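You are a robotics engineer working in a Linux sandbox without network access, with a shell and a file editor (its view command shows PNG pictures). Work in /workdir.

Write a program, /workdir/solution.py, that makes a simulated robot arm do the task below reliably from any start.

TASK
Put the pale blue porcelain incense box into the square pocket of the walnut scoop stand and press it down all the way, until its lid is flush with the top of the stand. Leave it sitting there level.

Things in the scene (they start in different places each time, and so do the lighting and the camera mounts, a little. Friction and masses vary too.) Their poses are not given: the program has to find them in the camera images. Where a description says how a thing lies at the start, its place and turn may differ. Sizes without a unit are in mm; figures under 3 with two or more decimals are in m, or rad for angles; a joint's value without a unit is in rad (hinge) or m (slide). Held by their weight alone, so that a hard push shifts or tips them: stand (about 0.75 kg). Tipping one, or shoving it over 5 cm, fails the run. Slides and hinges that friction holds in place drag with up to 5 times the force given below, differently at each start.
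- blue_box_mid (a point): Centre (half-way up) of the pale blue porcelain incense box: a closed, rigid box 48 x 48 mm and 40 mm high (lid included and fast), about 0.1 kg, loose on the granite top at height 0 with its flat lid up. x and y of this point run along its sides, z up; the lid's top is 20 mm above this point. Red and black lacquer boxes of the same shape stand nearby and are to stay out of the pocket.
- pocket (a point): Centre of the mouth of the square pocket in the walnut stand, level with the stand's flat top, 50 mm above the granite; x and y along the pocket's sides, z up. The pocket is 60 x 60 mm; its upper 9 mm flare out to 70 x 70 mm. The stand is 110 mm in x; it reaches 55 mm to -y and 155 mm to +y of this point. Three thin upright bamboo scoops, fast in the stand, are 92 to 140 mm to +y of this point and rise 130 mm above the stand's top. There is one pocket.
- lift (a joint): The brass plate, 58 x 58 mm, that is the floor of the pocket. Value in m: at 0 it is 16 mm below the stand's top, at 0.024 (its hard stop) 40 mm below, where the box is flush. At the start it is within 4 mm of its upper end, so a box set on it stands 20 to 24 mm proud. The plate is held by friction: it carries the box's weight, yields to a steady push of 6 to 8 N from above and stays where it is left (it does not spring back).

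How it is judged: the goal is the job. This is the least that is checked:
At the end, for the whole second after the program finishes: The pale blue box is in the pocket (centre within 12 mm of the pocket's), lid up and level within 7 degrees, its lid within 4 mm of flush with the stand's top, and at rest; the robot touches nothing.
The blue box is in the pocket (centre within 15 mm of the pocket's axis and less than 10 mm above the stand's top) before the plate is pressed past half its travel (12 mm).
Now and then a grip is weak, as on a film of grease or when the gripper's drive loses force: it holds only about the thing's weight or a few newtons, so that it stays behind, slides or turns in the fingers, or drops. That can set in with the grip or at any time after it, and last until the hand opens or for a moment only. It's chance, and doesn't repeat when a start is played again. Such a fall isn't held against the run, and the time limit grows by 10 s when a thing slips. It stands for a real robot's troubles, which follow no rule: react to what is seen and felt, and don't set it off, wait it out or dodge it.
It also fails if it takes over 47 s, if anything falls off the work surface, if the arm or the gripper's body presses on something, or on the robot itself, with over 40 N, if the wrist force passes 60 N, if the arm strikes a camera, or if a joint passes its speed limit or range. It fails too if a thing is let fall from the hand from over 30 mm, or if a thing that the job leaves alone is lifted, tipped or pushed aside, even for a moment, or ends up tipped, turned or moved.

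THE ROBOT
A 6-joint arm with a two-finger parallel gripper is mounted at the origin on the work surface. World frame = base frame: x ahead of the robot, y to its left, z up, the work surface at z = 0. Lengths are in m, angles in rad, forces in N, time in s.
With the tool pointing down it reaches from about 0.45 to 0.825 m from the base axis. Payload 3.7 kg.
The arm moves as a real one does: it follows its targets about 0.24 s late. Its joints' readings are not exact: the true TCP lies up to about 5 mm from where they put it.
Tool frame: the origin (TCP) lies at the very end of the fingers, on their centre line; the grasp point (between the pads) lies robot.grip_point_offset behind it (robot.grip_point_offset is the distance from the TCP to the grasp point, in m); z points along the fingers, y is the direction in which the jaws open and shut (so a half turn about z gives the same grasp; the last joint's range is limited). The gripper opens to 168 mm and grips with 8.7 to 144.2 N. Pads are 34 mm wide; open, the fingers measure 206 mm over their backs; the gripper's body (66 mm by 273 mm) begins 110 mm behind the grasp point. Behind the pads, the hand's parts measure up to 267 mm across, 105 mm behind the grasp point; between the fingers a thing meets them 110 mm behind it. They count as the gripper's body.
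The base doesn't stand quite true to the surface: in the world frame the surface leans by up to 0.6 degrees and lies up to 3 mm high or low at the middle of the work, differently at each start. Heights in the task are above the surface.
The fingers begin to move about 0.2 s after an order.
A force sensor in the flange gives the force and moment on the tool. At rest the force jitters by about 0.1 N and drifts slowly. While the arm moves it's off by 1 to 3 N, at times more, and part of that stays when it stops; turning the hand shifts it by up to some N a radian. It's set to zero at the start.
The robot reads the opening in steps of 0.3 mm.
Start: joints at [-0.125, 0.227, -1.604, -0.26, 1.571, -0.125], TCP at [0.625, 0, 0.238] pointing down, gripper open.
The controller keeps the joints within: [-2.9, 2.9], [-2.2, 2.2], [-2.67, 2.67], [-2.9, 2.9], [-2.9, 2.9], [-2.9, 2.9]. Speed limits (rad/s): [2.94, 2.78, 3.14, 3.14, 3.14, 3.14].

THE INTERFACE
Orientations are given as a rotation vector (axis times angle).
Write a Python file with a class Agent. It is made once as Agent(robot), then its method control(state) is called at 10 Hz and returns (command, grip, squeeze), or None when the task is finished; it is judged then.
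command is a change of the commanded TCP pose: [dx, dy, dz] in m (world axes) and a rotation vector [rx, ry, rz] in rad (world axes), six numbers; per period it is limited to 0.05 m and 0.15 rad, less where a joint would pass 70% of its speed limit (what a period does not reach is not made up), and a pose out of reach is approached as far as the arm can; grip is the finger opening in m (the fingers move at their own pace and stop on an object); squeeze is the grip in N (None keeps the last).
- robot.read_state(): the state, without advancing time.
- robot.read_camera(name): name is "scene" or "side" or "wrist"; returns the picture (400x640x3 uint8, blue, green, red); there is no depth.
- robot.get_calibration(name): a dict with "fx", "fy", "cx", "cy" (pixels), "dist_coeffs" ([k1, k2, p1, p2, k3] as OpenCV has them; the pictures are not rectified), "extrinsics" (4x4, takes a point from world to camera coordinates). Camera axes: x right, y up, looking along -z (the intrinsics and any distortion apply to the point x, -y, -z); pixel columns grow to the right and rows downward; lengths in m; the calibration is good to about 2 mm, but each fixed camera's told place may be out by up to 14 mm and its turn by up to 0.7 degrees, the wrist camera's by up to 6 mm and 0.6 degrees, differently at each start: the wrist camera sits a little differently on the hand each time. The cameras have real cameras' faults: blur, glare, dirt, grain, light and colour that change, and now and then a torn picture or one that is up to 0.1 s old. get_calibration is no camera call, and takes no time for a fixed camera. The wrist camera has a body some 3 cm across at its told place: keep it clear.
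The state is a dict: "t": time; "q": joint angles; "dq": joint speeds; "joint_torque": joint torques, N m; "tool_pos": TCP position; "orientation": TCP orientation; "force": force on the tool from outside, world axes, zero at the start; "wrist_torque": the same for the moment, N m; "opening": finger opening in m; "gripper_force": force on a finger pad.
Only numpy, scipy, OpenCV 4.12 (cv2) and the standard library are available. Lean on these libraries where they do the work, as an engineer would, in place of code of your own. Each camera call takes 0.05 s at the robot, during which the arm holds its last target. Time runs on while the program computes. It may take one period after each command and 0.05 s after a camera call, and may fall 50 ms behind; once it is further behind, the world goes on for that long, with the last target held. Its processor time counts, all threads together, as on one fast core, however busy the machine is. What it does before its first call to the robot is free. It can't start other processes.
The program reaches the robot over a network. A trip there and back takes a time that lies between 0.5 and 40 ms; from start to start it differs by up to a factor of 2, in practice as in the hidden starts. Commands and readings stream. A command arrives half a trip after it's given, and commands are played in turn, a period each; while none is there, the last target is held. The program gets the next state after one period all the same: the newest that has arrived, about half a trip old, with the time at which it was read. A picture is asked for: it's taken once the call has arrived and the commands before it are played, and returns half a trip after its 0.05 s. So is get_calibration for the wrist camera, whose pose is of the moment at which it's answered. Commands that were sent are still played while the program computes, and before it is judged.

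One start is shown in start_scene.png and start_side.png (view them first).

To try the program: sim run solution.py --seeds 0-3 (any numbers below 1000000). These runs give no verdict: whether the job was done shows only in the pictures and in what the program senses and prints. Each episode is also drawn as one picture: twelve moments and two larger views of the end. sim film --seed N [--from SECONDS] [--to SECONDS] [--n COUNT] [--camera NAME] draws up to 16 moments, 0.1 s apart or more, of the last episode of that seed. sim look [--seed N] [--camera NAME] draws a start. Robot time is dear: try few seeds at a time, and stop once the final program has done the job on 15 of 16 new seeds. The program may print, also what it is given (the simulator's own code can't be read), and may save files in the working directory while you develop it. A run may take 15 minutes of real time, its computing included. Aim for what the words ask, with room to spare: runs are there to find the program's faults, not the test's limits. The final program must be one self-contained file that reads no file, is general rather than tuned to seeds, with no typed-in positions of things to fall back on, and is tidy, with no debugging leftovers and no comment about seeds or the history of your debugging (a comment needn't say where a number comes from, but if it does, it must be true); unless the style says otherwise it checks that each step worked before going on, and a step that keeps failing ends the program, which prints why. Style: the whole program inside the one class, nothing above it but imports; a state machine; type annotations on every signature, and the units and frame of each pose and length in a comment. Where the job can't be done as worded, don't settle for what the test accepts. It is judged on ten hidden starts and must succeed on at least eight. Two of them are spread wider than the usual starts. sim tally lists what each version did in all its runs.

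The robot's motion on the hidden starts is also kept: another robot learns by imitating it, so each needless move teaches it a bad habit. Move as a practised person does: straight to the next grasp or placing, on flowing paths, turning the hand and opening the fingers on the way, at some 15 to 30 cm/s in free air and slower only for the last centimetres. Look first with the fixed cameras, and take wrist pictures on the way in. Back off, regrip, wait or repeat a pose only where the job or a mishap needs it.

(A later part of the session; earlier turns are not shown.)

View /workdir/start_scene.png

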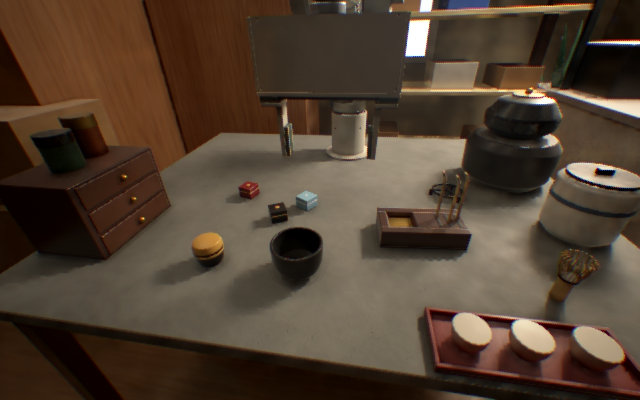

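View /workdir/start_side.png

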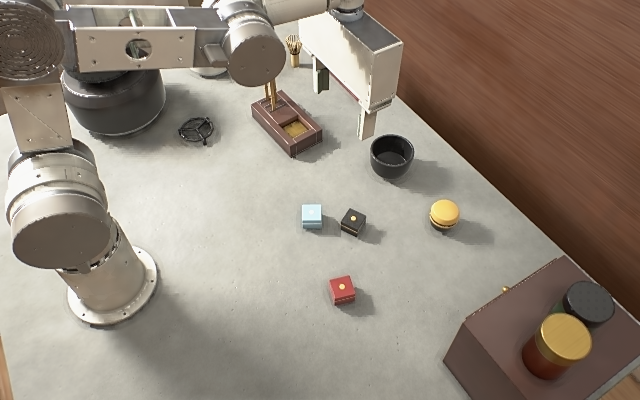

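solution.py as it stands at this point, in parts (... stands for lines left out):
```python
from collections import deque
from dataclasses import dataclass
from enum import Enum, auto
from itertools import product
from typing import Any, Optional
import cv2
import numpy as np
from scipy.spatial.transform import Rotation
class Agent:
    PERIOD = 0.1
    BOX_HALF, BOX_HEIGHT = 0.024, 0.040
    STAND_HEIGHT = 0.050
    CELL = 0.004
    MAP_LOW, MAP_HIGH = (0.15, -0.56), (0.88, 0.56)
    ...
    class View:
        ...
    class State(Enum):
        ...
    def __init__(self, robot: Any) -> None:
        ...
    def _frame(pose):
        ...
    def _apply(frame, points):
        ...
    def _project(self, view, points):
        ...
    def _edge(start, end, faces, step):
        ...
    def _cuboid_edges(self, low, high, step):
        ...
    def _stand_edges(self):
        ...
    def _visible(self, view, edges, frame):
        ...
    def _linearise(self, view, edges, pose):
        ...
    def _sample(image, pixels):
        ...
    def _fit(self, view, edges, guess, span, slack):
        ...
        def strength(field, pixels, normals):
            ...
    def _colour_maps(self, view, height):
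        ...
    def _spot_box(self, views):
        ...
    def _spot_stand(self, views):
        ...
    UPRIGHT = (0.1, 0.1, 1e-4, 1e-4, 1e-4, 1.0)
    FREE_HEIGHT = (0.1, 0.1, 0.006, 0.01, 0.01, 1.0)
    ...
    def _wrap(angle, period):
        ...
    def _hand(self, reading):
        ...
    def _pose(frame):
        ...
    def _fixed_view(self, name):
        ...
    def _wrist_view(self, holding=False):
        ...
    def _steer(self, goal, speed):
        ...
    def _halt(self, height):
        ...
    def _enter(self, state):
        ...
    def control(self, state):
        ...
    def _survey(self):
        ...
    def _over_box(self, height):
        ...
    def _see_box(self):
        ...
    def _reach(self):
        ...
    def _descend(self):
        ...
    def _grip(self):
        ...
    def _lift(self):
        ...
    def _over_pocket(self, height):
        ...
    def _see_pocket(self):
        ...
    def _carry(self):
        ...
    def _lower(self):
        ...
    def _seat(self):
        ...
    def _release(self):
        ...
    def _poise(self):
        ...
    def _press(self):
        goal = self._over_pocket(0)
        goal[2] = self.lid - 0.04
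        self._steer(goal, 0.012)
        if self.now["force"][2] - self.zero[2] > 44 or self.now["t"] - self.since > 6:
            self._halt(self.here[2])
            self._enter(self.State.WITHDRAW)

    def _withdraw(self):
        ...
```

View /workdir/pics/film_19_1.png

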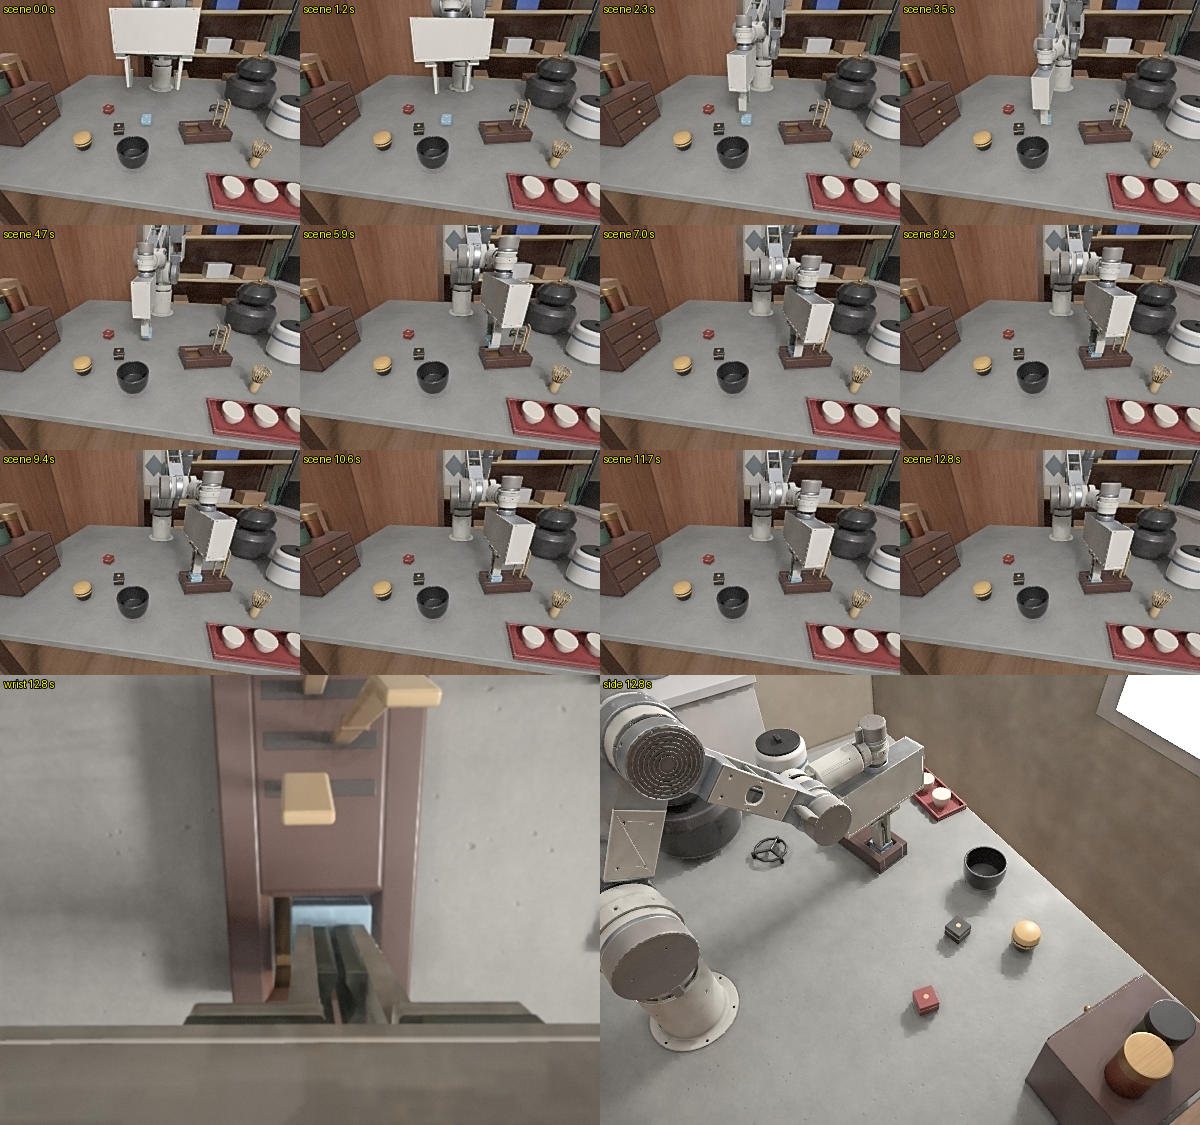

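```bash
cd /workdir; sed -i 's/self._steer(goal, 0.012)/self._steer(goal, 0.012 if self.here[2] > self.lid - 0.012 else 0.004)/; s/> 44 or self.now\["t"\] - self.since > 6/> 44 or self.now["t"] - self.since > 9/' solution.py; cat solution.py wrap.py > dev.py; sim run dev.py --seeds 1; cat > tr.py <<'E'
import pickle,sys,glob,os,numpy as np
np.set_printoptions(precision=1,suppress=True,linewidth=200,sign=' ')
f=sys.argv[1] if len(sys.argv)>1 and sys.argv[1]!='-' else max(glob.glob('L/*.pk'),key=os.path.getmtime)
L=pickle.load(open(f,'rb'))
for st,n,s,o,c in L['ctl']:
    if len(sys.argv)>2 and n not in sys.argv[2:]: continue
    print(f"{st['t']:.2f} {n:8s}",s[:3]*1e3,st['tool_pos']*1e3,st['force'],f"{o*1e3:.0f} {st['opening']*1e3:.1f} {st['gripper_force']:.1f} q6 {st['q'][5]:.2f} cpu {c*1e3:.0f}")
E
python3 tr.py
```

```text
seed 1: ran (20.73 s, 0.46 s of it while the program computed)
  peaks (forces smoothed over 0.04 s; joint_speed as a share of its limit): {'wrist_N': 39.02, 'joint_speed': 0.48}
  printed:
    stand [(5.7, array([ 0.6171,  0.176 ,  0.05  , -0.    , -0.    ,  0.2078])), (4.48, array([ 0.5953,  0.2725,  0.05  ,  0.    ,  0.    , -2.9171]))]
    box [ 0.5382 -0.0505  0.04    0.      0.      1.5294] stand [ 0.6171  0.176   0.05   -0.     -0.      0.2078]
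    0.00 REACH [ 0.6246  0.0001  0.238  -0.    ]
    1.60 DESCEND [ 0.5757 -0.0289  0.1706  0.8822]
      box [ 0.5323 -0.0436  0.0389  0.0051  0.0083  1.5308] 0.71 [ 0.5645 -0.0355  0.1554 -0.0002 -0.0001  1.08  ]
      box [ 0.5332 -0.045   0.0394 -0.0018  0.0088  1.5819] 0.83 [ 0.5438 -0.0474  0.1231 -0.0038  0.0004  1.4473]
    3.18 GRIP [ 0.5335 -0.0454  0.0291  1.5781]
    3.68 LIFT [ 0.5341 -0.0452  0.0266  1.5818]
    4.18 CARRY [ 0.531  -0.0445  0.0376  1.5819]
    5.18 LOWER [0.5809 0.0789 0.1141 1.6944]
      held [ 0.0004  0.004   0.0162  0.0016  0.0211 -0.0002] 0.9 stand [ 0.6147  0.1881  0.0492 -0.0023 -0.      0.2162] 0.54 [ 0.602   0.1354  0.1157  0.001  -0.0001  1.745 ]
      held [0.0005 0.0039 0.0168 0.0018 0.0284 0.0013] 0.91 stand [ 0.6123  0.1854  0.0459 -0.0017  0.0012  0.21  ] 0.7 [ 0.6175  0.1783  0.1035 -0.     -0.      1.7792]
      held [ 0.001   0.0042  0.0187 -0.0008  0.035   0.0032] 0.92 stand [ 0.6158  0.1688  0.047  -0.0046 -0.0004  0.2119] 0.69 [ 0.6179  0.1852  0.0912  0.0023 -0.0001  1.7844]
      held [ 0.0012  0.0043  0.0189 -0.0038  0.0343  0.0018] 0.91 stand [ 0.6157  0.1679  0.0469 -0.0041 -0.0015  0.2116] 0.68 [ 0.6185  0.1803  0.0824 -0.0001  0.      1.7812]
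    6.68 SEAT [0.6182 0.1825 0.0828 1.7821]
    7.42 RELEASE [0.6236 0.1698 0.0753 1.7807]
    7.83 POISE [0.6196 0.1691 0.0714 1.7809]
    9.32 PRESS [0.6202 0.1688 0.1066 1.7807]
    18.42 WITHDRAW [0.6247 0.1695 0.0601 1.7807]
    19.32 DONE [0.6211 0.1689 0.113  1.7807]
    LOG L/14022794.pk
seed 1 drawn, picture: /workdir/pics/film_20_1.png
1 run
0.00 REACH    [ 624.6    0.1  238. ] [ 624.6    0.1  238. ] [ 0.  0.  0.] 72 168.1 0.0 q6 -0.13 cpu 366
0.60 REACH    [621.9  -1.5 234.4] [ 624.6    0.1  238. ] [ 0.  -0.1  0.1] 72 168.1 0.0 q6 -0.13 cpu 0
0.70 REACH    [616.7  -4.6 227.2] [ 624.6    0.1  238. ] [ 0.   0.3  0. ] 72 168.1 0.0 q6 -0.13 cpu 0
0.80 REACH    [608.7  -9.2 216.4] [ 624.6    0.   237.9] [ 0.4  0.3  0.5] 72 163.9 0.0 q6 -0.13 cpu 0
0.90 REACH    [600.8 -13.8 205.6] [623.2  -0.7 235.7] [ 1.   1.2  1.1] 72 149.9 0.0 q6 -0.17 cpu 0
1.00 REACH    [592.9 -18.4 194.8] [619.4  -2.9 230.4] [ 1.1  0.5  1.9] 72 134.4 0.0 q6 -0.24 cpu 0
1.10 REACH    [585.  -23.1 184. ] [613.6  -6.4 222.4] [ 0.6  1.   0.2] 72 118.9 0.0 q6 -0.35 cpu 0
1.20 REACH    [577.1 -27.7 173.2] [606.5 -10.6 212.8] [ 1.3  1.4  0.1] 72 103.4 0.0 q6 -0.48 cpu 0
1.30 REACH    [569.2 -32.3 162.4] [599.  -15.1 202.7] [ 1.1  1.7  1.7] 72 87.9 0.0 q6 -0.62 cpu 0
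1.40 REACH    [561.3 -36.9 151.6] [591.3 -19.7 192.1] [ 2.3  2.1 -0.1] 72 74.8 0.0 q6 -0.77 cpu 0
1.50 REACH    [553.4 -41.6 140.8] [583.5 -24.3 181.4] [ 1.7  2.5 -0.2] 72 72.4 0.0 q6 -0.92 cpu 0
1.60 DESCEND  [545.7 -46.1 130.3] [575.7 -28.9 170.6] [ 1.3  4.1 -0.6] 72 72.0 0.0 q6 -1.07 cpu 1
1.70 DESCEND  [540.2 -48.6 119.4] [567.8 -33.6 159.8] [ 1.1  3.1 -0.2] 72 72.0 0.0 q6 -1.22 cpu 53
1.89 DESCEND  [537.  -49.1 108.1] [553.  -41.9 140. ] [ 0.6  3.8 -0.3] 72 72.0 0.0 q6 -1.49 cpu 0
1.99 DESCEND  [535.9 -47.8  96.3] [548.7 -44.7 133.8] [ 1.3  4.9  0.8] 72 72.0 0.0 q6 -1.57 cpu 0
2.09 DESCEND  [535.  -46.8  84.3] [545.2 -46.8 127.1] [ 1.7  5.   0.6] 72 72.0 0.0 q6 -1.65 cpu 56
2.28 DESCEND  [534.4 -46.2  72.4] [538.8 -48.  107.7] [ 1.   5.5 -0.3] 72 72.0 0.0 q6 -1.74 cpu 0
2.38 DESCEND  [534.1 -45.9  60.4] [537.5 -47.7 100.1] [ 1.1  5.9  0.4] 72 72.0 0.0 q6 -1.75 cpu 0
2.48 DESCEND  [533.8 -45.6  49.7] [537.5 -47.7  92.3] [ 1.2  5.5  0.7] 72 72.0 0.0 q6 -1.76 cpu 0
2.58 DESCEND  [533.6 -45.4  40.4] [536.7 -47.5  81.7] [ 1.2  5.8  0.4] 72 72.0 0.0 q6 -1.77 cpu 0
2.68 DESCEND  [533.4 -45.2  32.7] [535.9 -47.   70.1] [ 1.1  4.8  0.5] 72 72.0 0.0 q6 -1.78 cpu 0
2.78 DESCEND  [533.2 -45.1  27.7] [535.2 -46.6  58.8] [ 0.9  6.   0.8] 72 72.0 0.0 q6 -1.79 cpu 0
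2.88 DESCEND  [533.2 -45.   25.4] [534.7 -46.3  48.6] [ 0.3  5.5  0.2] 72 72.0 0.0 q6 -1.79 cpu 0
2.98 DESCEND  [533.2 -45.   25.4] [534.2 -46.   39.9] [ 0.5  5.3 -0.4] 72 72.0 0.0 q6 -1.80 cpu 0
3.08 DESCEND  [533.2 -45.   25.4] [533.7 -45.7  33.2] [ 0.6  5.2 -0.6] 72 72.0 0.0 q6 -1.81 cpu 1
3.18 GRIP     [533.2 -45.   25.4] [533.5 -45.4  29.1] [ 0.9  5.5 -0.4] 30 72.0 0.0 q6 -1.81 cpu 0
3.28 GRIP     [533.2 -45.   25.4] [533.7 -45.3  27.5] [ 1.1  5.6 -0.1] 30 72.0 0.0 q6 -1.81 cpu 0
3.38 GRIP     [533.2 -45.   25.4] [534.  -45.3  27.2] [ 0.7  5.4  0.2] 30 72.0 0.0 q6 -1.81 cpu 0
3.48 GRIP     [533.2 -45.   25.4] [534.1 -45.2  27. ] [ 0.9  5.7  0.5] 30 67.8 0.0 q6 -1.81 cpu 0
3.58 GRIP     [533.2 -45.   25.4] [534.  -45.2  26.7] [ 3.3  5.7 -0.2] 30 53.8 2.0 q6 -1.81 cpu 0
3.68 LIFT     [533.2 -45.   25.4] [534.1 -45.2  26.6] [-0.4  6.   5.4] 30 47.7 30.0 q6 -1.81 cpu 0
3.78 LIFT     [533.2 -45.   32.1] [534.1 -45.2  26.6] [-0.9  6.   6.3] 30 47.7 30.0 q6 -1.81 cpu 0
3.88 LIFT     [533.2 -45.   45.4] [534.1 -45.2  26.6] [-0.4  6.1  6. ] 30 47.7 30.0 q6 -1.81 cpu 0
3.98 LIFT     [533.2 -45.   65.4] [533.7 -45.1  26.6] [ 1.9  5.6  1.3] 30 47.7 30.0 q6 -1.81 cpu 0
4.08 LIFT     [533.2 -45.   85.4] [531.2 -44.5  28.3] [ 0.5  5.9 -4.4] 30 47.7 30.0 q6 -1.81 cpu 0
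4.18 CARRY    [533.2 -45.  100.1] [531.  -44.5  37.6] [ 0.8  5.  -3.6] 30 47.7 30.0 q6 -1.81 cpu 0
4.28 CARRY    [536.1 -37.3 108.3] [532.  -44.7  53.4] [ 0.6  6.  -3.1] 30 47.7 30.0 q6 -1.81 cpu 0
4.38 CARRY    [542.  -21.7 110.2] [533.4 -45.   72. ] [ 0.9  6.1 -1.2] 30 47.7 30.0 q6 -1.81 cpu 0
4.48 CARRY    [ 550.9    1.7  111. ] [534.9 -44.5  89. ] [ 0.9  4.6 -0.5] 30 47.7 30.0 q6 -1.81 cpu 0
4.58 CARRY    [ 559.7   25.   111.9] [537.3 -39.9 101.3] [ 0.3  3.3  0.4] 30 47.7 30.0 q6 -1.81 cpu 0
4.68 CARRY    [ 568.6   48.4  112.7] [541.5 -28.9 107.8] [ 0.1  2.8 -1.6] 30 47.7 30.0 q6 -1.79 cpu 0
4.78 CARRY    [ 577.5   71.8  113.5] [547.8 -11.1 110.4] [ 0.6  3.8 -1.8] 30 47.7 30.0 q6 -1.78 cpu 0
4.88 CARRY    [ 586.3   95.1  114.3] [ 555.3   10.2  111.4] [ 0.5  4.5 -1.5] 30 47.7 30.0 q6 -1.75 cpu 0
4.98 CARRY    [ 595.2  118.5  115.1] [ 563.5   32.7  112.4] [-0.4  3.9 -0.5] 30 47.7 30.0 q6 -1.73 cpu 0
5.08 CARRY    [ 604.1  141.9  116. ] [ 572.2   55.7  113.3] [-0.1  6.3 -1.5] 30 47.7 30.0 q6 -1.71 cpu 0
5.18 LOWER    [ 611.4  161.1  116.6] [ 580.9   78.9  114.1] [ 0.5  5.4 -0.8] 30 47.7 30.0 q6 -1.69 cpu 0
5.28 LOWER    [ 615.7  172.5  114.4] [ 589.7  102.2  114.9] [-0.1  5.  -2.3] 30 47.7 30.0 q6 -1.67 cpu 0
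5.38 LOWER    [ 617.2  177.4  109.5] [ 598.2  125.1  115.6] [ 0.3  5.5 -2.4] 30 47.7 30.0 q6 -1.66 cpu 43
5.58 LOWER    [ 617.5  180.   102.2] [ 610.6  160.8  114.6] [ 0.9  7.8 -1.7] 30 47.7 30.0 q6 -1.63 cpu 0
5.68 LOWER    [ 617.9  183.8   95.2] [ 613.3  168.4  113.4] [ 0.6  6.7 -1.4] 30 47.7 30.0 q6 -1.63 cpu 0
5.78 LOWER    [ 618.3  187.    89.4] [ 615.7  172.8  111.6] [ 0.7  5.6 -1. ] 30 47.7 30.0 q6 -1.62 cpu 0
5.88 LOWER    [ 617.6  188.    84.7] [ 617.4  176.4  106.9] [ 0.2  6.1 -1.1] 30 47.7 30.0 q6 -1.62 cpu 58
6.13 LOWER    [ 617.5  185.1   82.3] [ 617.6  184.6   91.8] [ 0.3  6.6 -2.7] 30 47.7 30.0 q6 -1.61 cpu 69
6.38 LOWER    [ 617.8  179.1   80.8] [ 619.3  187.4   88.4] [-0.1  5.9 -1.5] 30 47.7 30.0 q6 -1.61 cpu 0
6.48 LOWER    [ 619.1  173.5   80.5] [ 618.7  187.4   86.5] [ 0.9  5.9 -1.8] 30 47.7 30.0 q6 -1.61 cpu 1
6.58 LOWER    [ 619.8  170.5   80.4] [ 618.2  186.4   84.6] [ 0.4  6.9 -1.1] 30 47.7 30.0 q6 -1.61 cpu 0
6.68 SEAT     [ 619.8  169.7   80.2] [ 618.2  182.5   82.8] [-0.5  6.3 -1.8] 30 47.7 30.0 q6 -1.62 cpu 60
6.92 SEAT     [ 619.8  169.3   78.1] [ 620.   172.2   81.4] [ 0.7  6.  -1.8] 30 47.7 30.0 q6 -1.63 cpu 0
7.03 SEAT     [ 619.8  168.9   74. ] [ 620.2  171.    81.2] [ 0.7  6.1 -1.3] 30 47.7 30.0 q6 -1.63 cpu 0
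7.12 SEAT     [ 619.8  168.9   68. ] [ 620.3  170.4   80.9] [ 0.4  6.1 -0.8] 30 47.7 30.0 q6 -1.63 cpu 0
7.22 SEAT     [ 619.8  168.9   62. ] [ 620.5  170.    79.6] [ 0.4  5.6 -1.2] 30 47.7 30.0 q6 -1.63 cpu 0
7.33 SEAT     [ 619.8  168.9   57.5] [ 620.5  169.5   76.6] [ 0.1  5.7 -0.5] 30 47.7 30.0 q6 -1.64 cpu 0
7.42 RELEASE  [ 619.8  168.9   75.3] [ 623.6  169.8   75.3] [-3.7  8.4 30.3] 62 47.7 30.1 q6 -1.64 cpu 1
7.53 RELEASE  [ 619.8  168.9   75.3] [ 625.   170.9   72.1] [-5.5 12.4 36.9] 62 48.0 30.1 q6 -1.64 cpu 0
7.62 RELEASE  [ 619.8  168.9   75.3] [ 624.8  171.6   69.4] [  6.   15.4  31.5] 62 48.0 30.0 q6 -1.64 cpu 0
7.72 RELEASE  [ 619.8  168.9   75.3] [ 620.9  169.6   69. ] [ 0.2  5.1 -0.8] 62 52.3 0.0 q6 -1.64 cpu 0
7.83 POISE    [ 619.8  168.9   75.3] [ 619.6  169.1   71.4] [ 0.2  6.4  0.7] 62 60.5 0.0 q6 -1.64 cpu 0
7.92 POISE    [ 619.8  168.9   79.3] [ 619.7  168.9   73.6] [ 0.1  5.5  0.1] 62 61.7 0.0 q6 -1.64 cpu 0
8.03 POISE    [ 619.8  168.9   87.3] [ 619.9  168.9   74.7] [ 0.7  5.9  0. ] 62 62.0 0.0 q6 -1.64 cpu 0
8.12 POISE    [ 619.8  168.9   97.6] [ 619.7  168.8   75.2] [ 1.1  5.8 -0.4] 62 62.0 0.0 q6 -1.64 cpu 0
8.22 POISE    [ 619.8  168.9  103.9] [ 619.4  168.8   77.6] [ 0.2  6.2 -1.3] 62 62.0 0.0 q6 -1.64 cpu 0
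8.32 POISE    [ 619.8  168.9  106.2] [ 619.6  168.8   83.5] [ 0.3  6.2 -1.1] 62 62.0 0.0 q6 -1.64 cpu 0
8.43 POISE    [ 619.8  168.9  106.2] [ 620.4  168.9   92.4] [ 0.1  5.7 -0.4] 62 62.0 0.0 q6 -1.64 cpu 0
8.53 POISE    [ 619.8  168.9  106.2] [ 621.1  169.   100.4] [ 0.3  6.2  0.2] 4 62.0 0.0 q6 -1.64 cpu 6
8.72 POISE    [ 619.8  168.9  106.2] [ 620.6  168.9  105.7] [ 0.1  6.  -0.2] 4 62.0 0.0 q6 -1.64 cpu 0
8.82 POISE    [ 619.8  168.9  106.2] [ 620.1  168.8  105.7] [ 0.2  5.8 -0.1] 4 62.0 0.0 q6 -1.64 cpu 0
8.92 POISE    [ 619.8  168.9  106.2] [ 619.9  168.8  105.8] [-0.   6.2 -0.3] 4 57.8 0.0 q6 -1.64 cpu 0
9.02 POISE    [ 619.8  168.9  106.2] [ 620.   168.8  106.1] [ 0.4  6.  -0.5] 4 43.8 0.0 q6 -1.64 cpu 0
9.12 POISE    [ 619.8  168.9  106.2] [ 620.1  168.8  106.4] [ 0.5  5.7 -0.2] 4 28.6 0.0 q6 -1.64 cpu 0
9.22 POISE    [ 619.8  168.9  106.2] [ 620.2  168.8  106.6] [ 0.6  5.8  0. ] 4 12.8 0.0 q6 -1.64 cpu 0
9.32 PRESS    [ 619.8  168.9  106.2] [ 620.2  168.8  106.6] [ 0.3  6.1 -0.2] 4 5.2 0.0 q6 -1.64 cpu 0
9.42 PRESS    [ 619.8  168.9  105.8] [ 620.2  168.9  106.7] [ 0.4  6.  -0.1] 4 4.3 0.0 q6 -1.64 cpu 0
9.52 PRESS    [ 619.8  168.9  105. ] [ 620.2  168.8  106.7] [ 0.4  5.9  0. ] 4 4.0 0.0 q6 -1.64 cpu 0
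9.62 PRESS    [ 619.8  168.9  103.8] [ 620.2  168.9  106.7] [ 0.5  6.1 -0. ] 4 4.0 0.0 q6 -1.64 cpu 0
9.72 PRESS    [ 619.8  168.9  102.6] [ 620.2  168.9  106.7] [ 0.6  5.8 -0.1] 4 4.0 0.0 q6 -1.64 cpu 0
9.82 PRESS    [ 619.8  168.9  101.4] [ 620.7  168.9  106.9] [ 0.1  5.9  0.2] 4 4.0 0.0 q6 -1.64 cpu 0
9.92 PRESS    [ 619.8  168.9  100.2] [ 621.1  169.   106.5] [-0.1  5.7  0. ] 4 4.0 0.0 q6 -1.64 cpu 0
10.02 PRESS    [ 619.8  168.9   99. ] [ 620.8  168.9  104.7] [ 0.2  6.1 -0.3] 4 4.0 0.0 q6 -1.64 cpu 0
10.12 PRESS    [ 619.8  168.9   97.8] [ 620.4  168.9  103. ] [ 0.5  5.8  0.1] 4 4.0 0.0 q6 -1.64 cpu 0
10.22 PRESS    [ 619.8  168.9   96.6] [ 620.3  168.9  101.6] [ 1.2  5.6 -0.1] 4 4.0 0.0 q6 -1.64 cpu 0
10.32 PRESS    [ 619.8  168.9   95.4] [ 620.3  168.9  100.4] [ 0.8  5.7  0.3] 4 4.0 0.0 q6 -1.64 cpu 0
10.42 PRESS    [ 619.8  168.9   94.2] [ 620.3  168.9   99.2] [ 0.6  6.1  0.2] 4 4.0 0.0 q6 -1.64 cpu 1
10.52 PRESS    [ 619.8  168.9   93. ] [ 620.3  168.9   98. ] [ 0.9  6.   0.7] 4 4.0 0.0 q6 -1.64 cpu 0
10.62 PRESS    [ 619.8  168.9   91.8] [ 620.2  168.9   96.8] [ 1.1  6.2  0. ] 4 4.0 0.0 q6 -1.64 cpu 0
10.72 PRESS    [ 619.8  168.9   90.6] [ 620.2  168.9   95.6] [ 0.4  5.7  0.3] 4 4.0 0.0 q6 -1.64 cpu 0
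10.82 PRESS    [ 619.8  168.9   89.4] [ 620.2  168.9   94.4] [ 0.7  6.2  0.3] 4 4.0 0.0 q6 -1.64 cpu 0
10.92 PRESS    [ 619.8  168.9   88.2] [ 620.2  168.9   93.2] [ 0.8  6.2  0.1] 4 4.0 0.0 q6 -1.64 cpu 0
11.02 PRESS    [ 619.8  168.9   87. ] [ 620.2  168.8   92. ] [ 0.7  6.2  0.3] 4 4.0 0.0 q6 -1.64 cpu 0
11.12 PRESS    [ 619.8  168.9   85.8] [ 620.2  168.9   90.8] [ 0.6  6.1  0. ] 4 4.0 0.0 q6 -1.64 cpu 1
11.22 PRESS    [ 619.8  168.9   84.6] [ 620.2  168.9   89.6] [ 0.5  5.8  0.6] 4 4.0 0.0 q6 -1.64 cpu 0
11.32 PRESS    [ 619.8  168.9   83.4] [ 620.2  168.9   88.4] [ 0.6  6.   0.4] 4 4.0 0.0 q6 -1.64 cpu 0
11.42 PRESS    [ 619.8  168.9   82.2] [ 620.2  168.9   87.2] [ 0.7  5.8  0.2] 4 4.0 0.0 q6 -1.64 cpu 0
11.52 PRESS    [ 619.8  168.9   81. ] [ 620.2  168.9   86. ] [ 0.9  5.5  0.5] 4 4.0 0.0 q6 -1.64 cpu 0
11.62 PRESS    [ 619.8  168.9   79.8] [ 620.2  168.9   84.8] [ 0.1  5.9 -0.1] 4 4.0 0.0 q6 -1.64 cpu 0
11.72 PRESS    [ 619.8  168.9   78.6] [ 620.2  168.9   83.6] [ 0.4  5.4  0.1] 4 4.0 0.0 q6 -1.64 cpu 0
11.82 PRESS    [ 619.8  168.9   77.4] [ 620.2  168.9   82.4] [ 0.3  5.6  0. ] 4 4.0 0.0 q6 -1.64 cpu 1
11.92 PRESS    [ 619.8  168.9   76.5] [ 620.4  168.9   81.4] [-0.9  5.6  6.2] 4 4.0 3.0 q6 -1.64 cpu 0
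12.02 PRESS    [ 619.8  168.9   75.8] [ 620.9  168.9   80.8] [-0.3  5.   6.5] 4 4.0 3.1 q6 -1.64 cpu 0
12.12 PRESS    [ 619.8  168.9   75.4] [ 620.9  168.9   79.7] [-0.4  5.4  6.5] 4 4.0 3.1 q6 -1.64 cpu 0
12.22 PRESS    [ 619.8  168.9   75. ] [ 620.9  168.9   78.6] [-0.   5.7  6.5] 4 4.0 3.1 q6 -1.64 cpu 0
12.32 PRESS    [ 619.8  168.9   74.6] [ 620.9  168.9   77.8] [-0.3  5.5  6.6] 4 4.0 3.0 q6 -1.64 cpu 0
12.42 PRESS    [ 619.8  168.9   74.2] [ 620.9  168.9   77.2] [-0.5  5.2  6.8] 4 4.0 3.0 q6 -1.64 cpu 0
12.52 PRESS    [ 619.8  168.9   73.8] [ 620.9  168.9   76.7] [-0.8  5.8  7.2] 4 4.0 3.0 q6 -1.64 cpu 0
12.62 PRESS    [ 619.8  168.9   73.4] [ 620.9  168.9   76.3] [-0.5  5.8  7.2] 4 4.0 3.0 q6 -1.64 cpu 0
12.72 PRESS    [ 619.8  168.9   73. ] [ 620.9  168.9   75.9] [-1.   5.8  7.1] 4 4.0 3.0 q6 -1.64 cpu 0
12.82 PRESS    [ 619.8  168.9   72.6] [ 620.9  168.9   75.5] [-0.7  5.9  6.8] 4 4.0 3.0 q6 -1.64 cpu 0
12.92 PRESS    [ 619.8  168.9   72.2] [ 620.9  168.9   75.1] [-0.7  5.8  6.9] 4 4.0 3.0 q6 -1.64 cpu 0
13.02 PRESS    [ 619.8  168.9   71.8] [ 620.9  168.9   74.7] [-0.6  5.2  6.7] 4 4.0 3.0 q6 -1.64 cpu 0
13.12 PRESS    [ 619.8  168.9   71.4] [ 620.9  168.9   74.3] [-0.4  5.7  6.6] 4 4.0 3.0 q6 -1.64 cpu 0
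13.22 PRESS    [ 619.8  168.9   71. ] [ 620.9  168.9   73.9] [-0.5  5.3  7. ] 4 4.0 3.0 q6 -1.64 cpu 1
13.32 PRESS    [ 619.8  168.9   70.6] [ 620.9  168.9   73.5] [-0.6  5.9  6.8] 4 4.0 3.0 q6 -1.64 cpu 0
13.42 PRESS    [ 619.8  168.9   70.2] [ 620.9  168.9   73. ] [-0.5  5.6  6.8] 4 4.0 3.0 q6 -1.64 cpu 1
13.52 PRESS    [ 619.8  168.9   69.8] [ 620.9  168.9   72.6] [-0.4  6.1  7. ] 4 4.0 3.0 q6 -1.64 cpu 0
13.62 PRESS    [ 619.8  168.9   69.4] [ 620.9  168.9   72.2] [-0.5  5.7  6.3] 4 4.0 3.0 q6 -1.64 cpu 0
13.72 PRESS    [ 619.8  168.9   69. ] [ 620.9  168.9   71.8] [-0.8  5.7  6.3] 4 4.0 3.0 q6 -1.64 cpu 0
13.82 PRESS    [ 619.8  168.9   68.6] [ 620.9  168.9   71.4] [-0.1  5.9  6. ] 4 4.0 3.0 q6 -1.64 cpu 0
13.92 PRESS    [ 619.8  168.9   68.2] [ 620.9  168.9   71. ] [-0.6  6.2  6. ] 4 4.0 3.0 q6 -1.64 cpu 0
14.02 PRESS    [ 619.8  168.9   67.8] [ 620.9  168.9   70.6] [-0.4  5.8  5.9] 4 4.0 3.0 q6 -1.64 cpu 0
14.12 PRESS    [ 619.8  168.9   67.4] [ 620.9  168.9   70.2] [-0.4  5.8  6.2] 4 4.0 3.0 q6 -1.64 cpu 1
14.22 PRESS    [ 619.8  168.9   67. ] [ 620.9  168.9   69.8] [-0.2  5.9  6. ] 4 4.0 3.0 q6 -1.64 cpu 1
14.32 PRESS    [ 619.8  168.9   66.6] [ 620.9  168.9   69.4] [-0.8  5.8  6.2] 4 4.0 3.0 q6 -1.64 cpu 0
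14.42 PRESS    [ 619.8  168.9   66.2] [ 620.9  168.9   69. ] [-1.   5.8  5.9] 4 4.0 3.0 q6 -1.64 cpu 0
14.52 PRESS    [ 619.8  168.9   65.8] [ 620.9  168.9   68.6] [-1.   6.   6.1] 4 4.0 3.0 q6 -1.64 cpu 0
14.62 PRESS    [ 619.8  168.9   65.4] [ 620.9  168.9   68.2] [-0.7  6.1  6. ] 4 4.0 3.0 q6 -1.64 cpu 0
14.72 PRESS    [ 619.8  168.9   65. ] [ 620.9  168.9   67.8] [-0.7  5.8  6.4] 4 4.0 3.0 q6 -1.64 cpu 0
14.82 PRESS    [ 619.8  168.9   64.6] [ 620.9  168.9   67.4] [-0.7  5.6  6.2] 4 4.0 3.0 q6 -1.64 cpu 0
14.92 PRESS    [ 619.8  168.9   64.2] [ 620.9  168.9   67. ] [-0.9  6.3  6.3] 4 4.0 3.0 q6 -1.64 cpu 0
15.02 PRESS    [ 619.8  168.9   63.8] [ 620.9  168.9   66.6] [-0.7  5.2  6.4] 4 4.0 3.0 q6 -1.64 cpu 0
15.12 PRESS    [ 619.8  168.9   63.4] [ 620.9  168.9   66.2] [-1.2  5.5  6.5] 4 4.0 3.0 q6 -1.64 cpu 0
15.22 PRESS    [ 619.8  168.9   63. ] [ 620.9  168.9   65.8] [-0.9  5.6  6.1] 4 4.0 3.0 q6 -1.64 cpu 0
15.32 PRESS    [ 619.8  168.9   62.6] [ 620.9  168.9   65.4] [-0.6  5.8  5.8] 4 4.0 3.0 q6 -1.64 cpu 0
15.42 PRESS    [ 619.8  168.9   62.2] [ 620.9  168.9   65. ] [-0.5  5.4  6.3] 4 4.0 3.0 q6 -1.64 cpu 0
15.52 PRESS    [ 619.8  168.9   61.8] [ 620.9  168.9   64.6] [-0.5  5.5  6.1] 4 4.0 3.0 q6 -1.64 cpu 0
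15.62 PRESS    [ 619.8  168.9   61.4] [ 620.9  168.9   64.2] [-0.8  5.3  6. ] 4 4.0 3.0 q6 -1.64 cpu 0
15.72 PRESS    [ 619.8  168.9   61. ] [ 620.9  168.9   63.8] [-0.7  5.5  5.9] 4 4.0 3.0 q6 -1.64 cpu 0
15.82 PRESS    [ 619.8  168.9   60.6] [ 620.9  168.9   63.4] [-0.9  5.7  5.7] 4 4.0 3.0 q6 -1.64 cpu 0
15.92 PRESS    [ 619.8  168.9   60.2] [ 620.9  168.9   63. ] [-1.1  6.   6. ] 4 4.0 3.0 q6 -1.64 cpu 0
16.02 PRESS    [ 619.8  168.9   59.8] [ 620.9  168.9   62.6] [-1.2  5.5  6.4] 4 4.0 3.0 q6 -1.64 cpu 0
16.12 PRESS    [ 619.8  168.9   59.4] [ 620.9  168.9   62.2] [-1.3  5.3  6.2] 4 4.0 3.0 q6 -1.64 cpu 0
16.22 PRESS    [ 619.8  168.9   59. ] [ 620.9  168.9   61.8] [-1.2  5.2  6.6] 4 4.0 3.0 q6 -1.64 cpu 0
16.32 PRESS    [ 619.8  168.9   58.6] [ 620.9  168.9   61.4] [-1.   5.9  6.5] 4 4.0 3.0 q6 -1.64 cpu 0
16.42 PRESS    [ 619.8  168.9   58.2] [ 620.9  168.9   61. ] [-1.   5.5  6.4] 4 4.0 3.0 q6 -1.64 cpu 0
16.52 PRESS    [ 619.8  168.9   57.8] [ 620.9  168.9   60.6] [-1.3  5.5  6.3] 4 4.0 3.0 q6 -1.64 cpu 0
16.62 PRESS    [ 619.8  168.9   57.4] [ 621.2  169.    60.5] [-1.4  5.8 10.3] 4 4.0 4.8 q6 -1.64 cpu 0
16.72 PRESS    [ 619.8  168.9   57. ] [ 621.5  169.    60.5] [-2.1  5.5 12.7] 4 4.0 6.0 q6 -1.64 cpu 0
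16.82 PRESS    [ 619.8  168.9   56.6] [ 621.8  169.    60.4] [-2.7  5.1 15.1] 4 4.0 7.2 q6 -1.64 cpu 0
16.92 PRESS    [ 619.8  168.9   56.2] [ 622.1  169.1   60.4] [-2.6  5.  17.4] 4 4.0 8.5 q6 -1.64 cpu 0
17.02 PRESS    [ 619.8  168.9   55.8] [ 622.4  169.1   60.4] [-3.   4.8 19.7] 4 4.0 9.7 q6 -1.64 cpu 0
17.12 PRESS    [ 619.8  168.9   55.4] [ 622.7  169.2   60.3] [-3.2  4.8 22.1] 4 4.0 10.9 q6 -1.64 cpu 0
17.22 PRESS    [ 619.8  168.9   55. ] [ 623.   169.2   60.3] [-3.7  5.  24.7] 4 4.0 12.2 q6 -1.64 cpu 0
17.32 PRESS    [ 619.8  168.9   54.6] [ 623.3  169.3   60.3] [-3.7  4.7 27.1] 4 4.0 13.4 q6 -1.64 cpu 0
17.42 PRESS    [ 619.8  168.9   54.3] [ 623.6  169.3   60.2] [-4.1  4.7 29.4] 4 4.0 14.6 q6 -1.64 cpu 0
17.52 PRESS    [ 619.8  168.9   54.2] [ 623.9  169.4   60.2] [-4.   4.3 31.8] 4 4.0 15.9 q6 -1.64 cpu 0
17.62 PRESS    [ 619.8  168.9   54.2] [ 624.2  169.4   60.2] [-4.7  4.5 34.2] 4 4.0 17.0 q6 -1.64 cpu 0
17.72 PRESS    [ 619.8  168.9   54.2] [ 624.4  169.4   60.2] [-4.7  4.6 35.7] 4 4.0 17.9 q6 -1.64 cpu 1
17.82 PRESS    [ 619.8  168.9   54.2] [ 624.6  169.5   60.1] [-5.1  4.5 36.8] 4 4.0 18.4 q6 -1.64 cpu 0
17.92 PRESS    [ 619.8  168.9   54.2] [ 624.6  169.5   60.1] [-5.6  4.4 38.2] 4 4.0 18.9 q6 -1.64 cpu 0
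18.02 PRESS    [ 619.8  168.9   54.2] [ 624.7  169.5   60.1] [-6.3  4.3 38.4] 4 4.0 19.0 q6 -1.64 cpu 0
18.12 PRESS    [ 619.8  168.9   54.2] [ 624.7  169.5   60.1] [-6.2  4.1 38.5] 4 4.0 19.1 q6 -1.64 cpu 0
18.22 PRESS    [ 619.8  168.9   54.2] [ 624.7  169.5   60.1] [-6.4  4.3 38.8] 4 4.0 19.2 q6 -1.64 cpu 0
18.32 PRESS    [ 619.8  168.9   54.2] [ 624.7  169.5   60.1] [-6.7  4.2 38.6] 4 4.0 19.2 q6 -1.64 cpu 0
18.42 WITHDRAW [ 619.8  168.9   60.1] [ 624.7  169.5   60.1] [-6.8  4.1 38.7] 4 4.0 19.2 q6 -1.64 cpu 2
18.52 WITHDRAW [ 619.8  168.9   65.1] [ 624.7  169.5   60.1] [-6.5  4.1 38.8] 4 4.0 19.2 q6 -1.64 cpu 0
18.62 WITHDRAW [ 619.8  168.9   75.1] [ 624.5  169.4   60.1] [-0.7  5.6 33.7] 4 4.0 16.8 q6 -1.64 cpu 0
18.72 WITHDRAW [ 619.8  168.9   90.1] [ 622.5  169.2   60.4] [  2.8   6.2  10.7] 4 4.0 5.5 q6 -1.64 cpu 0
18.82 WITHDRAW [ 619.8  168.9  104.1] [ 619.1  168.7   61.4] [-0.1  5.6 -1.8] 4 4.0 0.0 q6 -1.64 cpu 0
18.92 WITHDRAW [ 619.8  168.9  113. ] [ 618.3  168.5   68.2] [ 0.2  5.6 -1.6] 4 4.0 0.0 q6 -1.64 cpu 0
19.02 WITHDRAW [ 619.8  168.9  116.9] [ 619.6  168.7   81.2] [ 0.1  5.9 -0.6] 4 4.0 0.0 q6 -1.64 cpu 0
19.12 WITHDRAW [ 619.8  168.9  116.9] [ 620.7  168.9   95.2] [-0.1  5.8 -0. ] 4 4.0 0.0 q6 -1.64 cpu 0
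19.22 WITHDRAW [ 619.8  168.9  116.9] [ 621.2  169.   106.4] [ 0.8  5.6  0.8] 4 4.0 0.0 q6 -1.64 cpu 0
19.32 DONE     [ 619.8  168.9  116.9] [ 621.1  168.9  113. ] [ 0.9  6.   0.7] 4 4.0 0.0 q6 -1.64 cpu 7
```

```bash
cd /workdir; cat > fits.py <<'E'
import pickle,sys,glob,os,numpy as np,cv2
from solution import Agent
a=Agent(None)
def load(f):
    return pickle.load(open(f if f!='-' else max(glob.glob('L/*.pk'),key=os.path.getmtime),'rb'))
def dots(im,v,edges,pose,sc,col=(0,255,0)):
    e=a._visible(v,edges,a._frame(pose)); p=a._project(v,a._apply(a._frame(pose),e[:,:3]))
    for q in p: cv2.circle(im,(int((q[0]-140+.5)*sc),int((q[1]+.5)*sc)),1,col,-1)
def tile(ims,n):
    ims=ims+[ims[0]*0]*(-len(ims)%n)
    cv2.imwrite('m.png',np.vstack([np.hstack(ims[i:i+n]) for i in range(0,len(ims),n)]))
def crop(im,sc): return cv2.resize(im[:330,140:560],None,fx=sc,fy=sc,interpolation=cv2.INTER_CUBIC)
if __name__=='__main__':
    sc=float(sys.argv[1]);out=[]
    for f in sys.argv[2:]:
        L=load(f)
        for i,(n,im,k) in enumerate(L['pics']):
            if n!='wrist': continue
            im=crop(im,sc)
            for j,v,st,args,p,q,name in L['fits']:
                if j==i: dots(im,a.View(**v),a.stand_edges if st else a.box_edges,p,sc,(0,255,0) if st else (0,0,255)); cv2.putText(im,name,(5,15),0,.5,(0,255,255))
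            out.append(im)
    tile(out,int(4.5/sc+.01))
E
python3 fits.py 1.5 -
```

View /workdir/m.png

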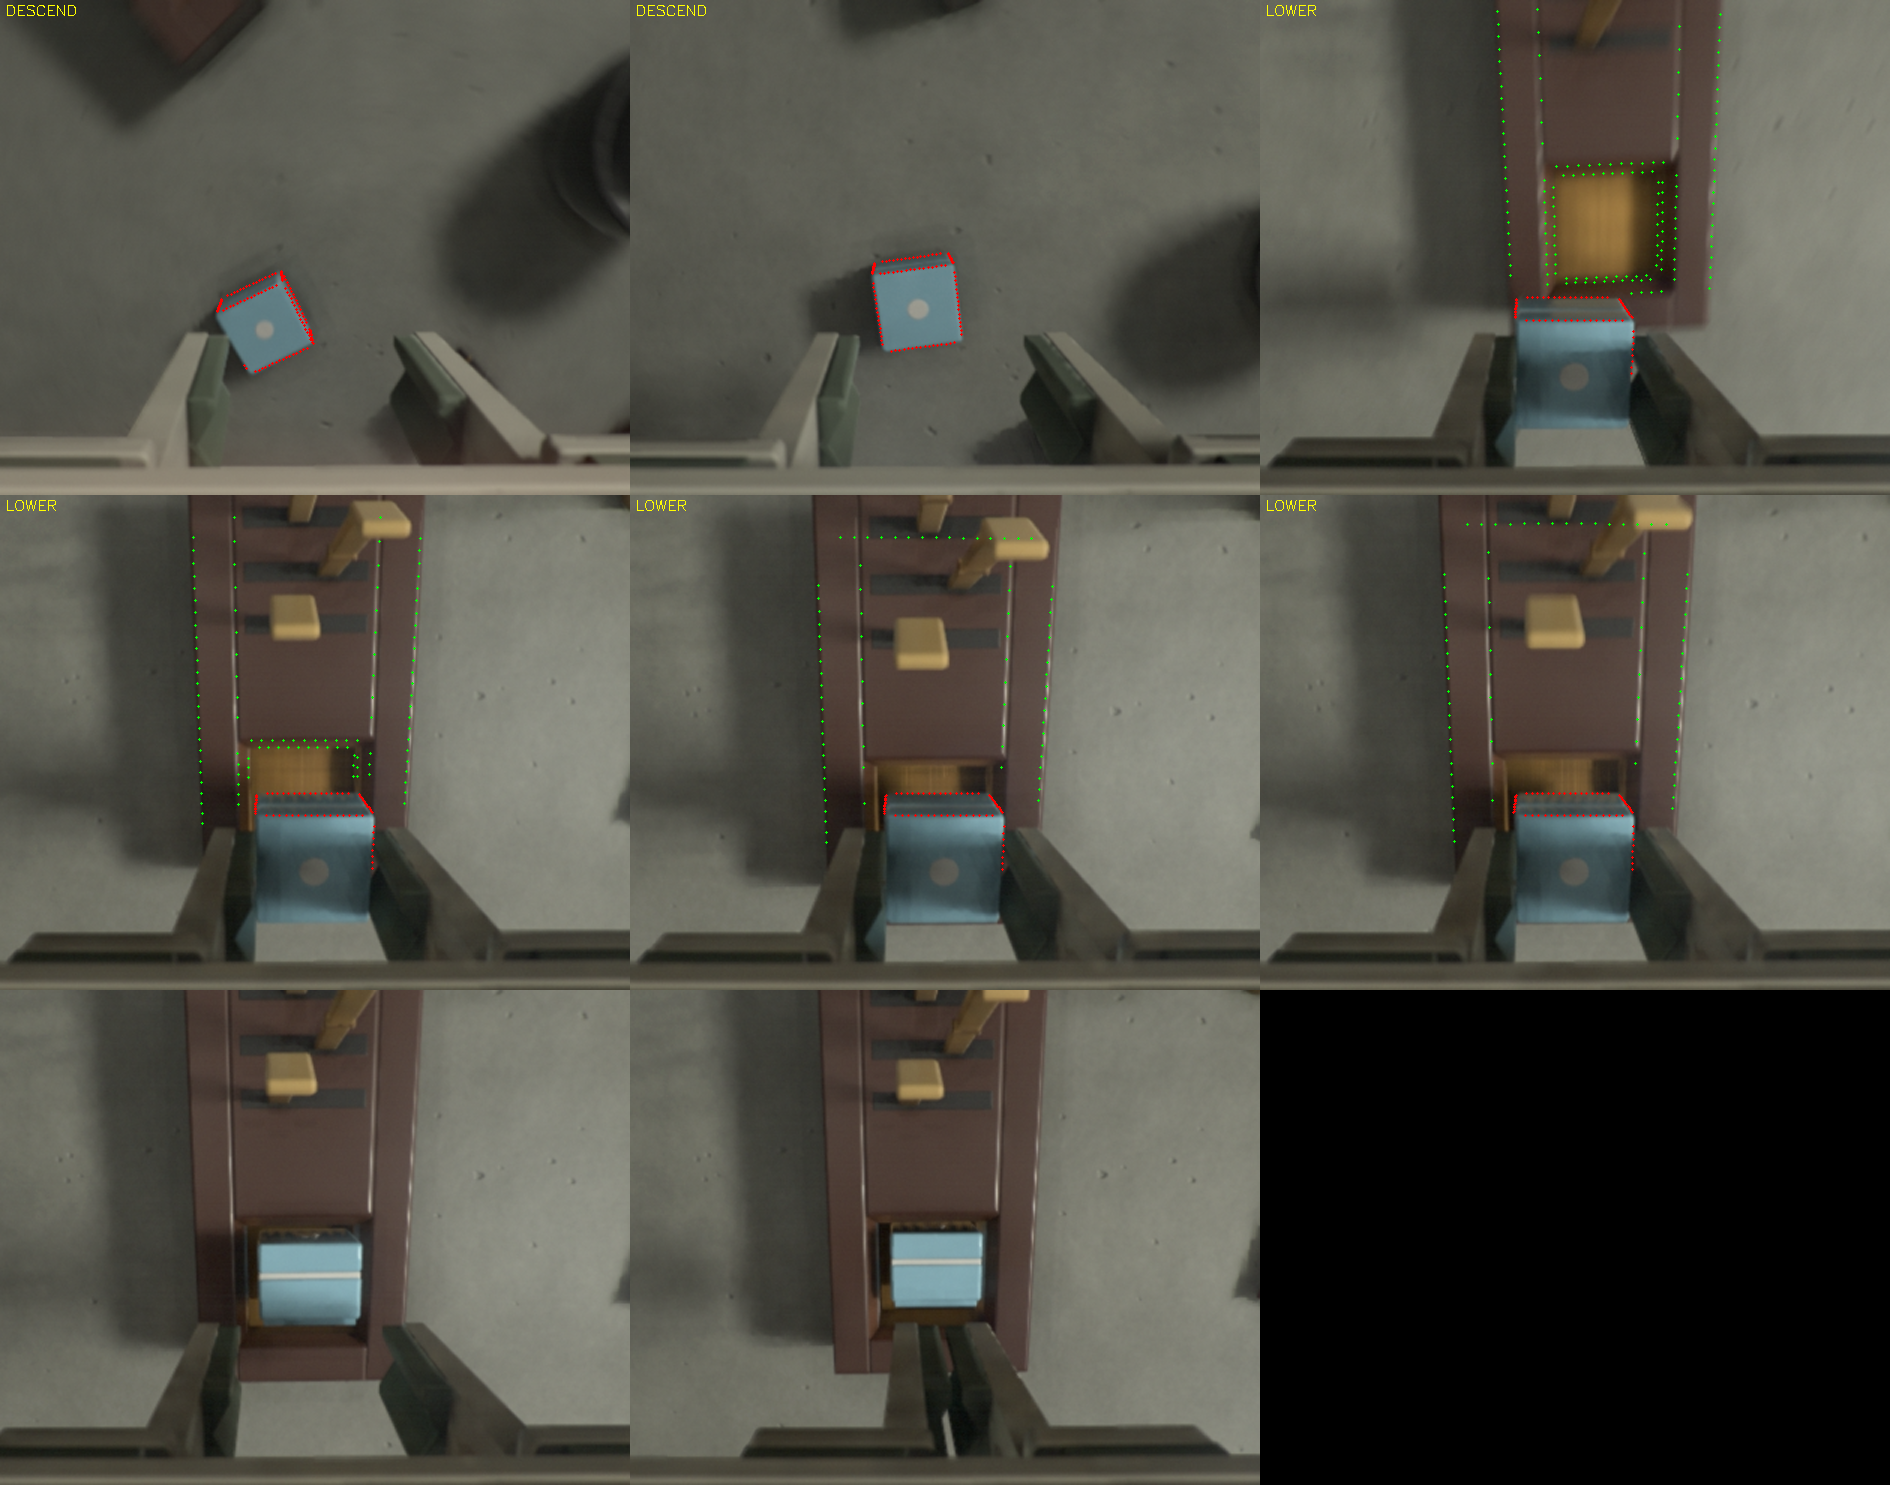

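```bash
cd /workdir; cat > t2.py <<'E'
from fits import *
L=load('-')
out=[]
X,Y=np.meshgrid(np.arange(-.07,.07,.00025),np.arange(.17,-.07,-.00025))
def orth(v,p):
    im=a._sample(v.image,a._project(v,a._apply(a._frame(p),np.dstack([X,Y,X*0]))))
    im=cv2.convertScaleAbs(im,alpha=1.5)
    for y in range(-60,170,10): cv2.line(im,(0,(170-y)*4),(25,(170-y)*4),(0,255,0)); cv2.putText(im,str(y),(26,(170-y)*4+4),0,.4,(0,255,0))
    for x in range(-60,70,10): cv2.line(im,((x+70)*4,0),((x+70)*4,20),(0,255,0))
    return im
for n,g in ((7,(.59,.093,-.135)),(6,(.63,.218,-.055)),(14,(.635,.17,.18))):
    d=pickle.load(open(f'd/p{n}.pk','rb'));v=a.View(d['wrist'][0],d['wrist'][1],d['wrist'][1]['extrinsics'])
    p,q=a._fit(v,a.stand_edges,np.array([*g[:2],.05,0,0,g[2]]),(.015,.015,0,0,0,.03),a.FREE_HEIGHT);print(p,q);out.append(orth(v,p))
tile(out,3)
# bowl rim: triangulate rim centre
d=pickle.load(open('d/p1.pk','rb'))
def ray(c,u):
    T=np.linalg.inv(c['extrinsics']);return T[:3,3],T[:3,:3]@[(u[0]-c['cx'])/c['fx'],-(u[1]-c['cy'])/c['fy'],-1]
(o1,r1),(o2,r2)=ray(d['scene'][1],(289,257)),ray(d['side'][1],(402,140))
t=np.linalg.lstsq(np.c_[r1,-r2],o2-o1,rcond=None)[0];print(o1+t[0]*r1,o2+t[1]*r2)
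E
python3 t2.py
```

View /workdir/m.png

```text
[ 6.01705902e-01  8.54919885e-02  5.65473984e-02  8.10976873e-03
 -3.90871012e-04 -1.32711482e-01] 0.662437379360199
[ 0.6248369   0.21138337  0.05829375  0.00254529  0.00410257 -0.06673665] 0.6633505821228027
[6.41865048e-01 1.74359597e-01 5.21157746e-02 2.82611409e-04
 4.91153045e-04 1.78372446e-01] 0.6796372532844543
[ 0.79405879 -0.05812121  0.06667796] [ 0.7964867  -0.06262215  0.06536558]
```

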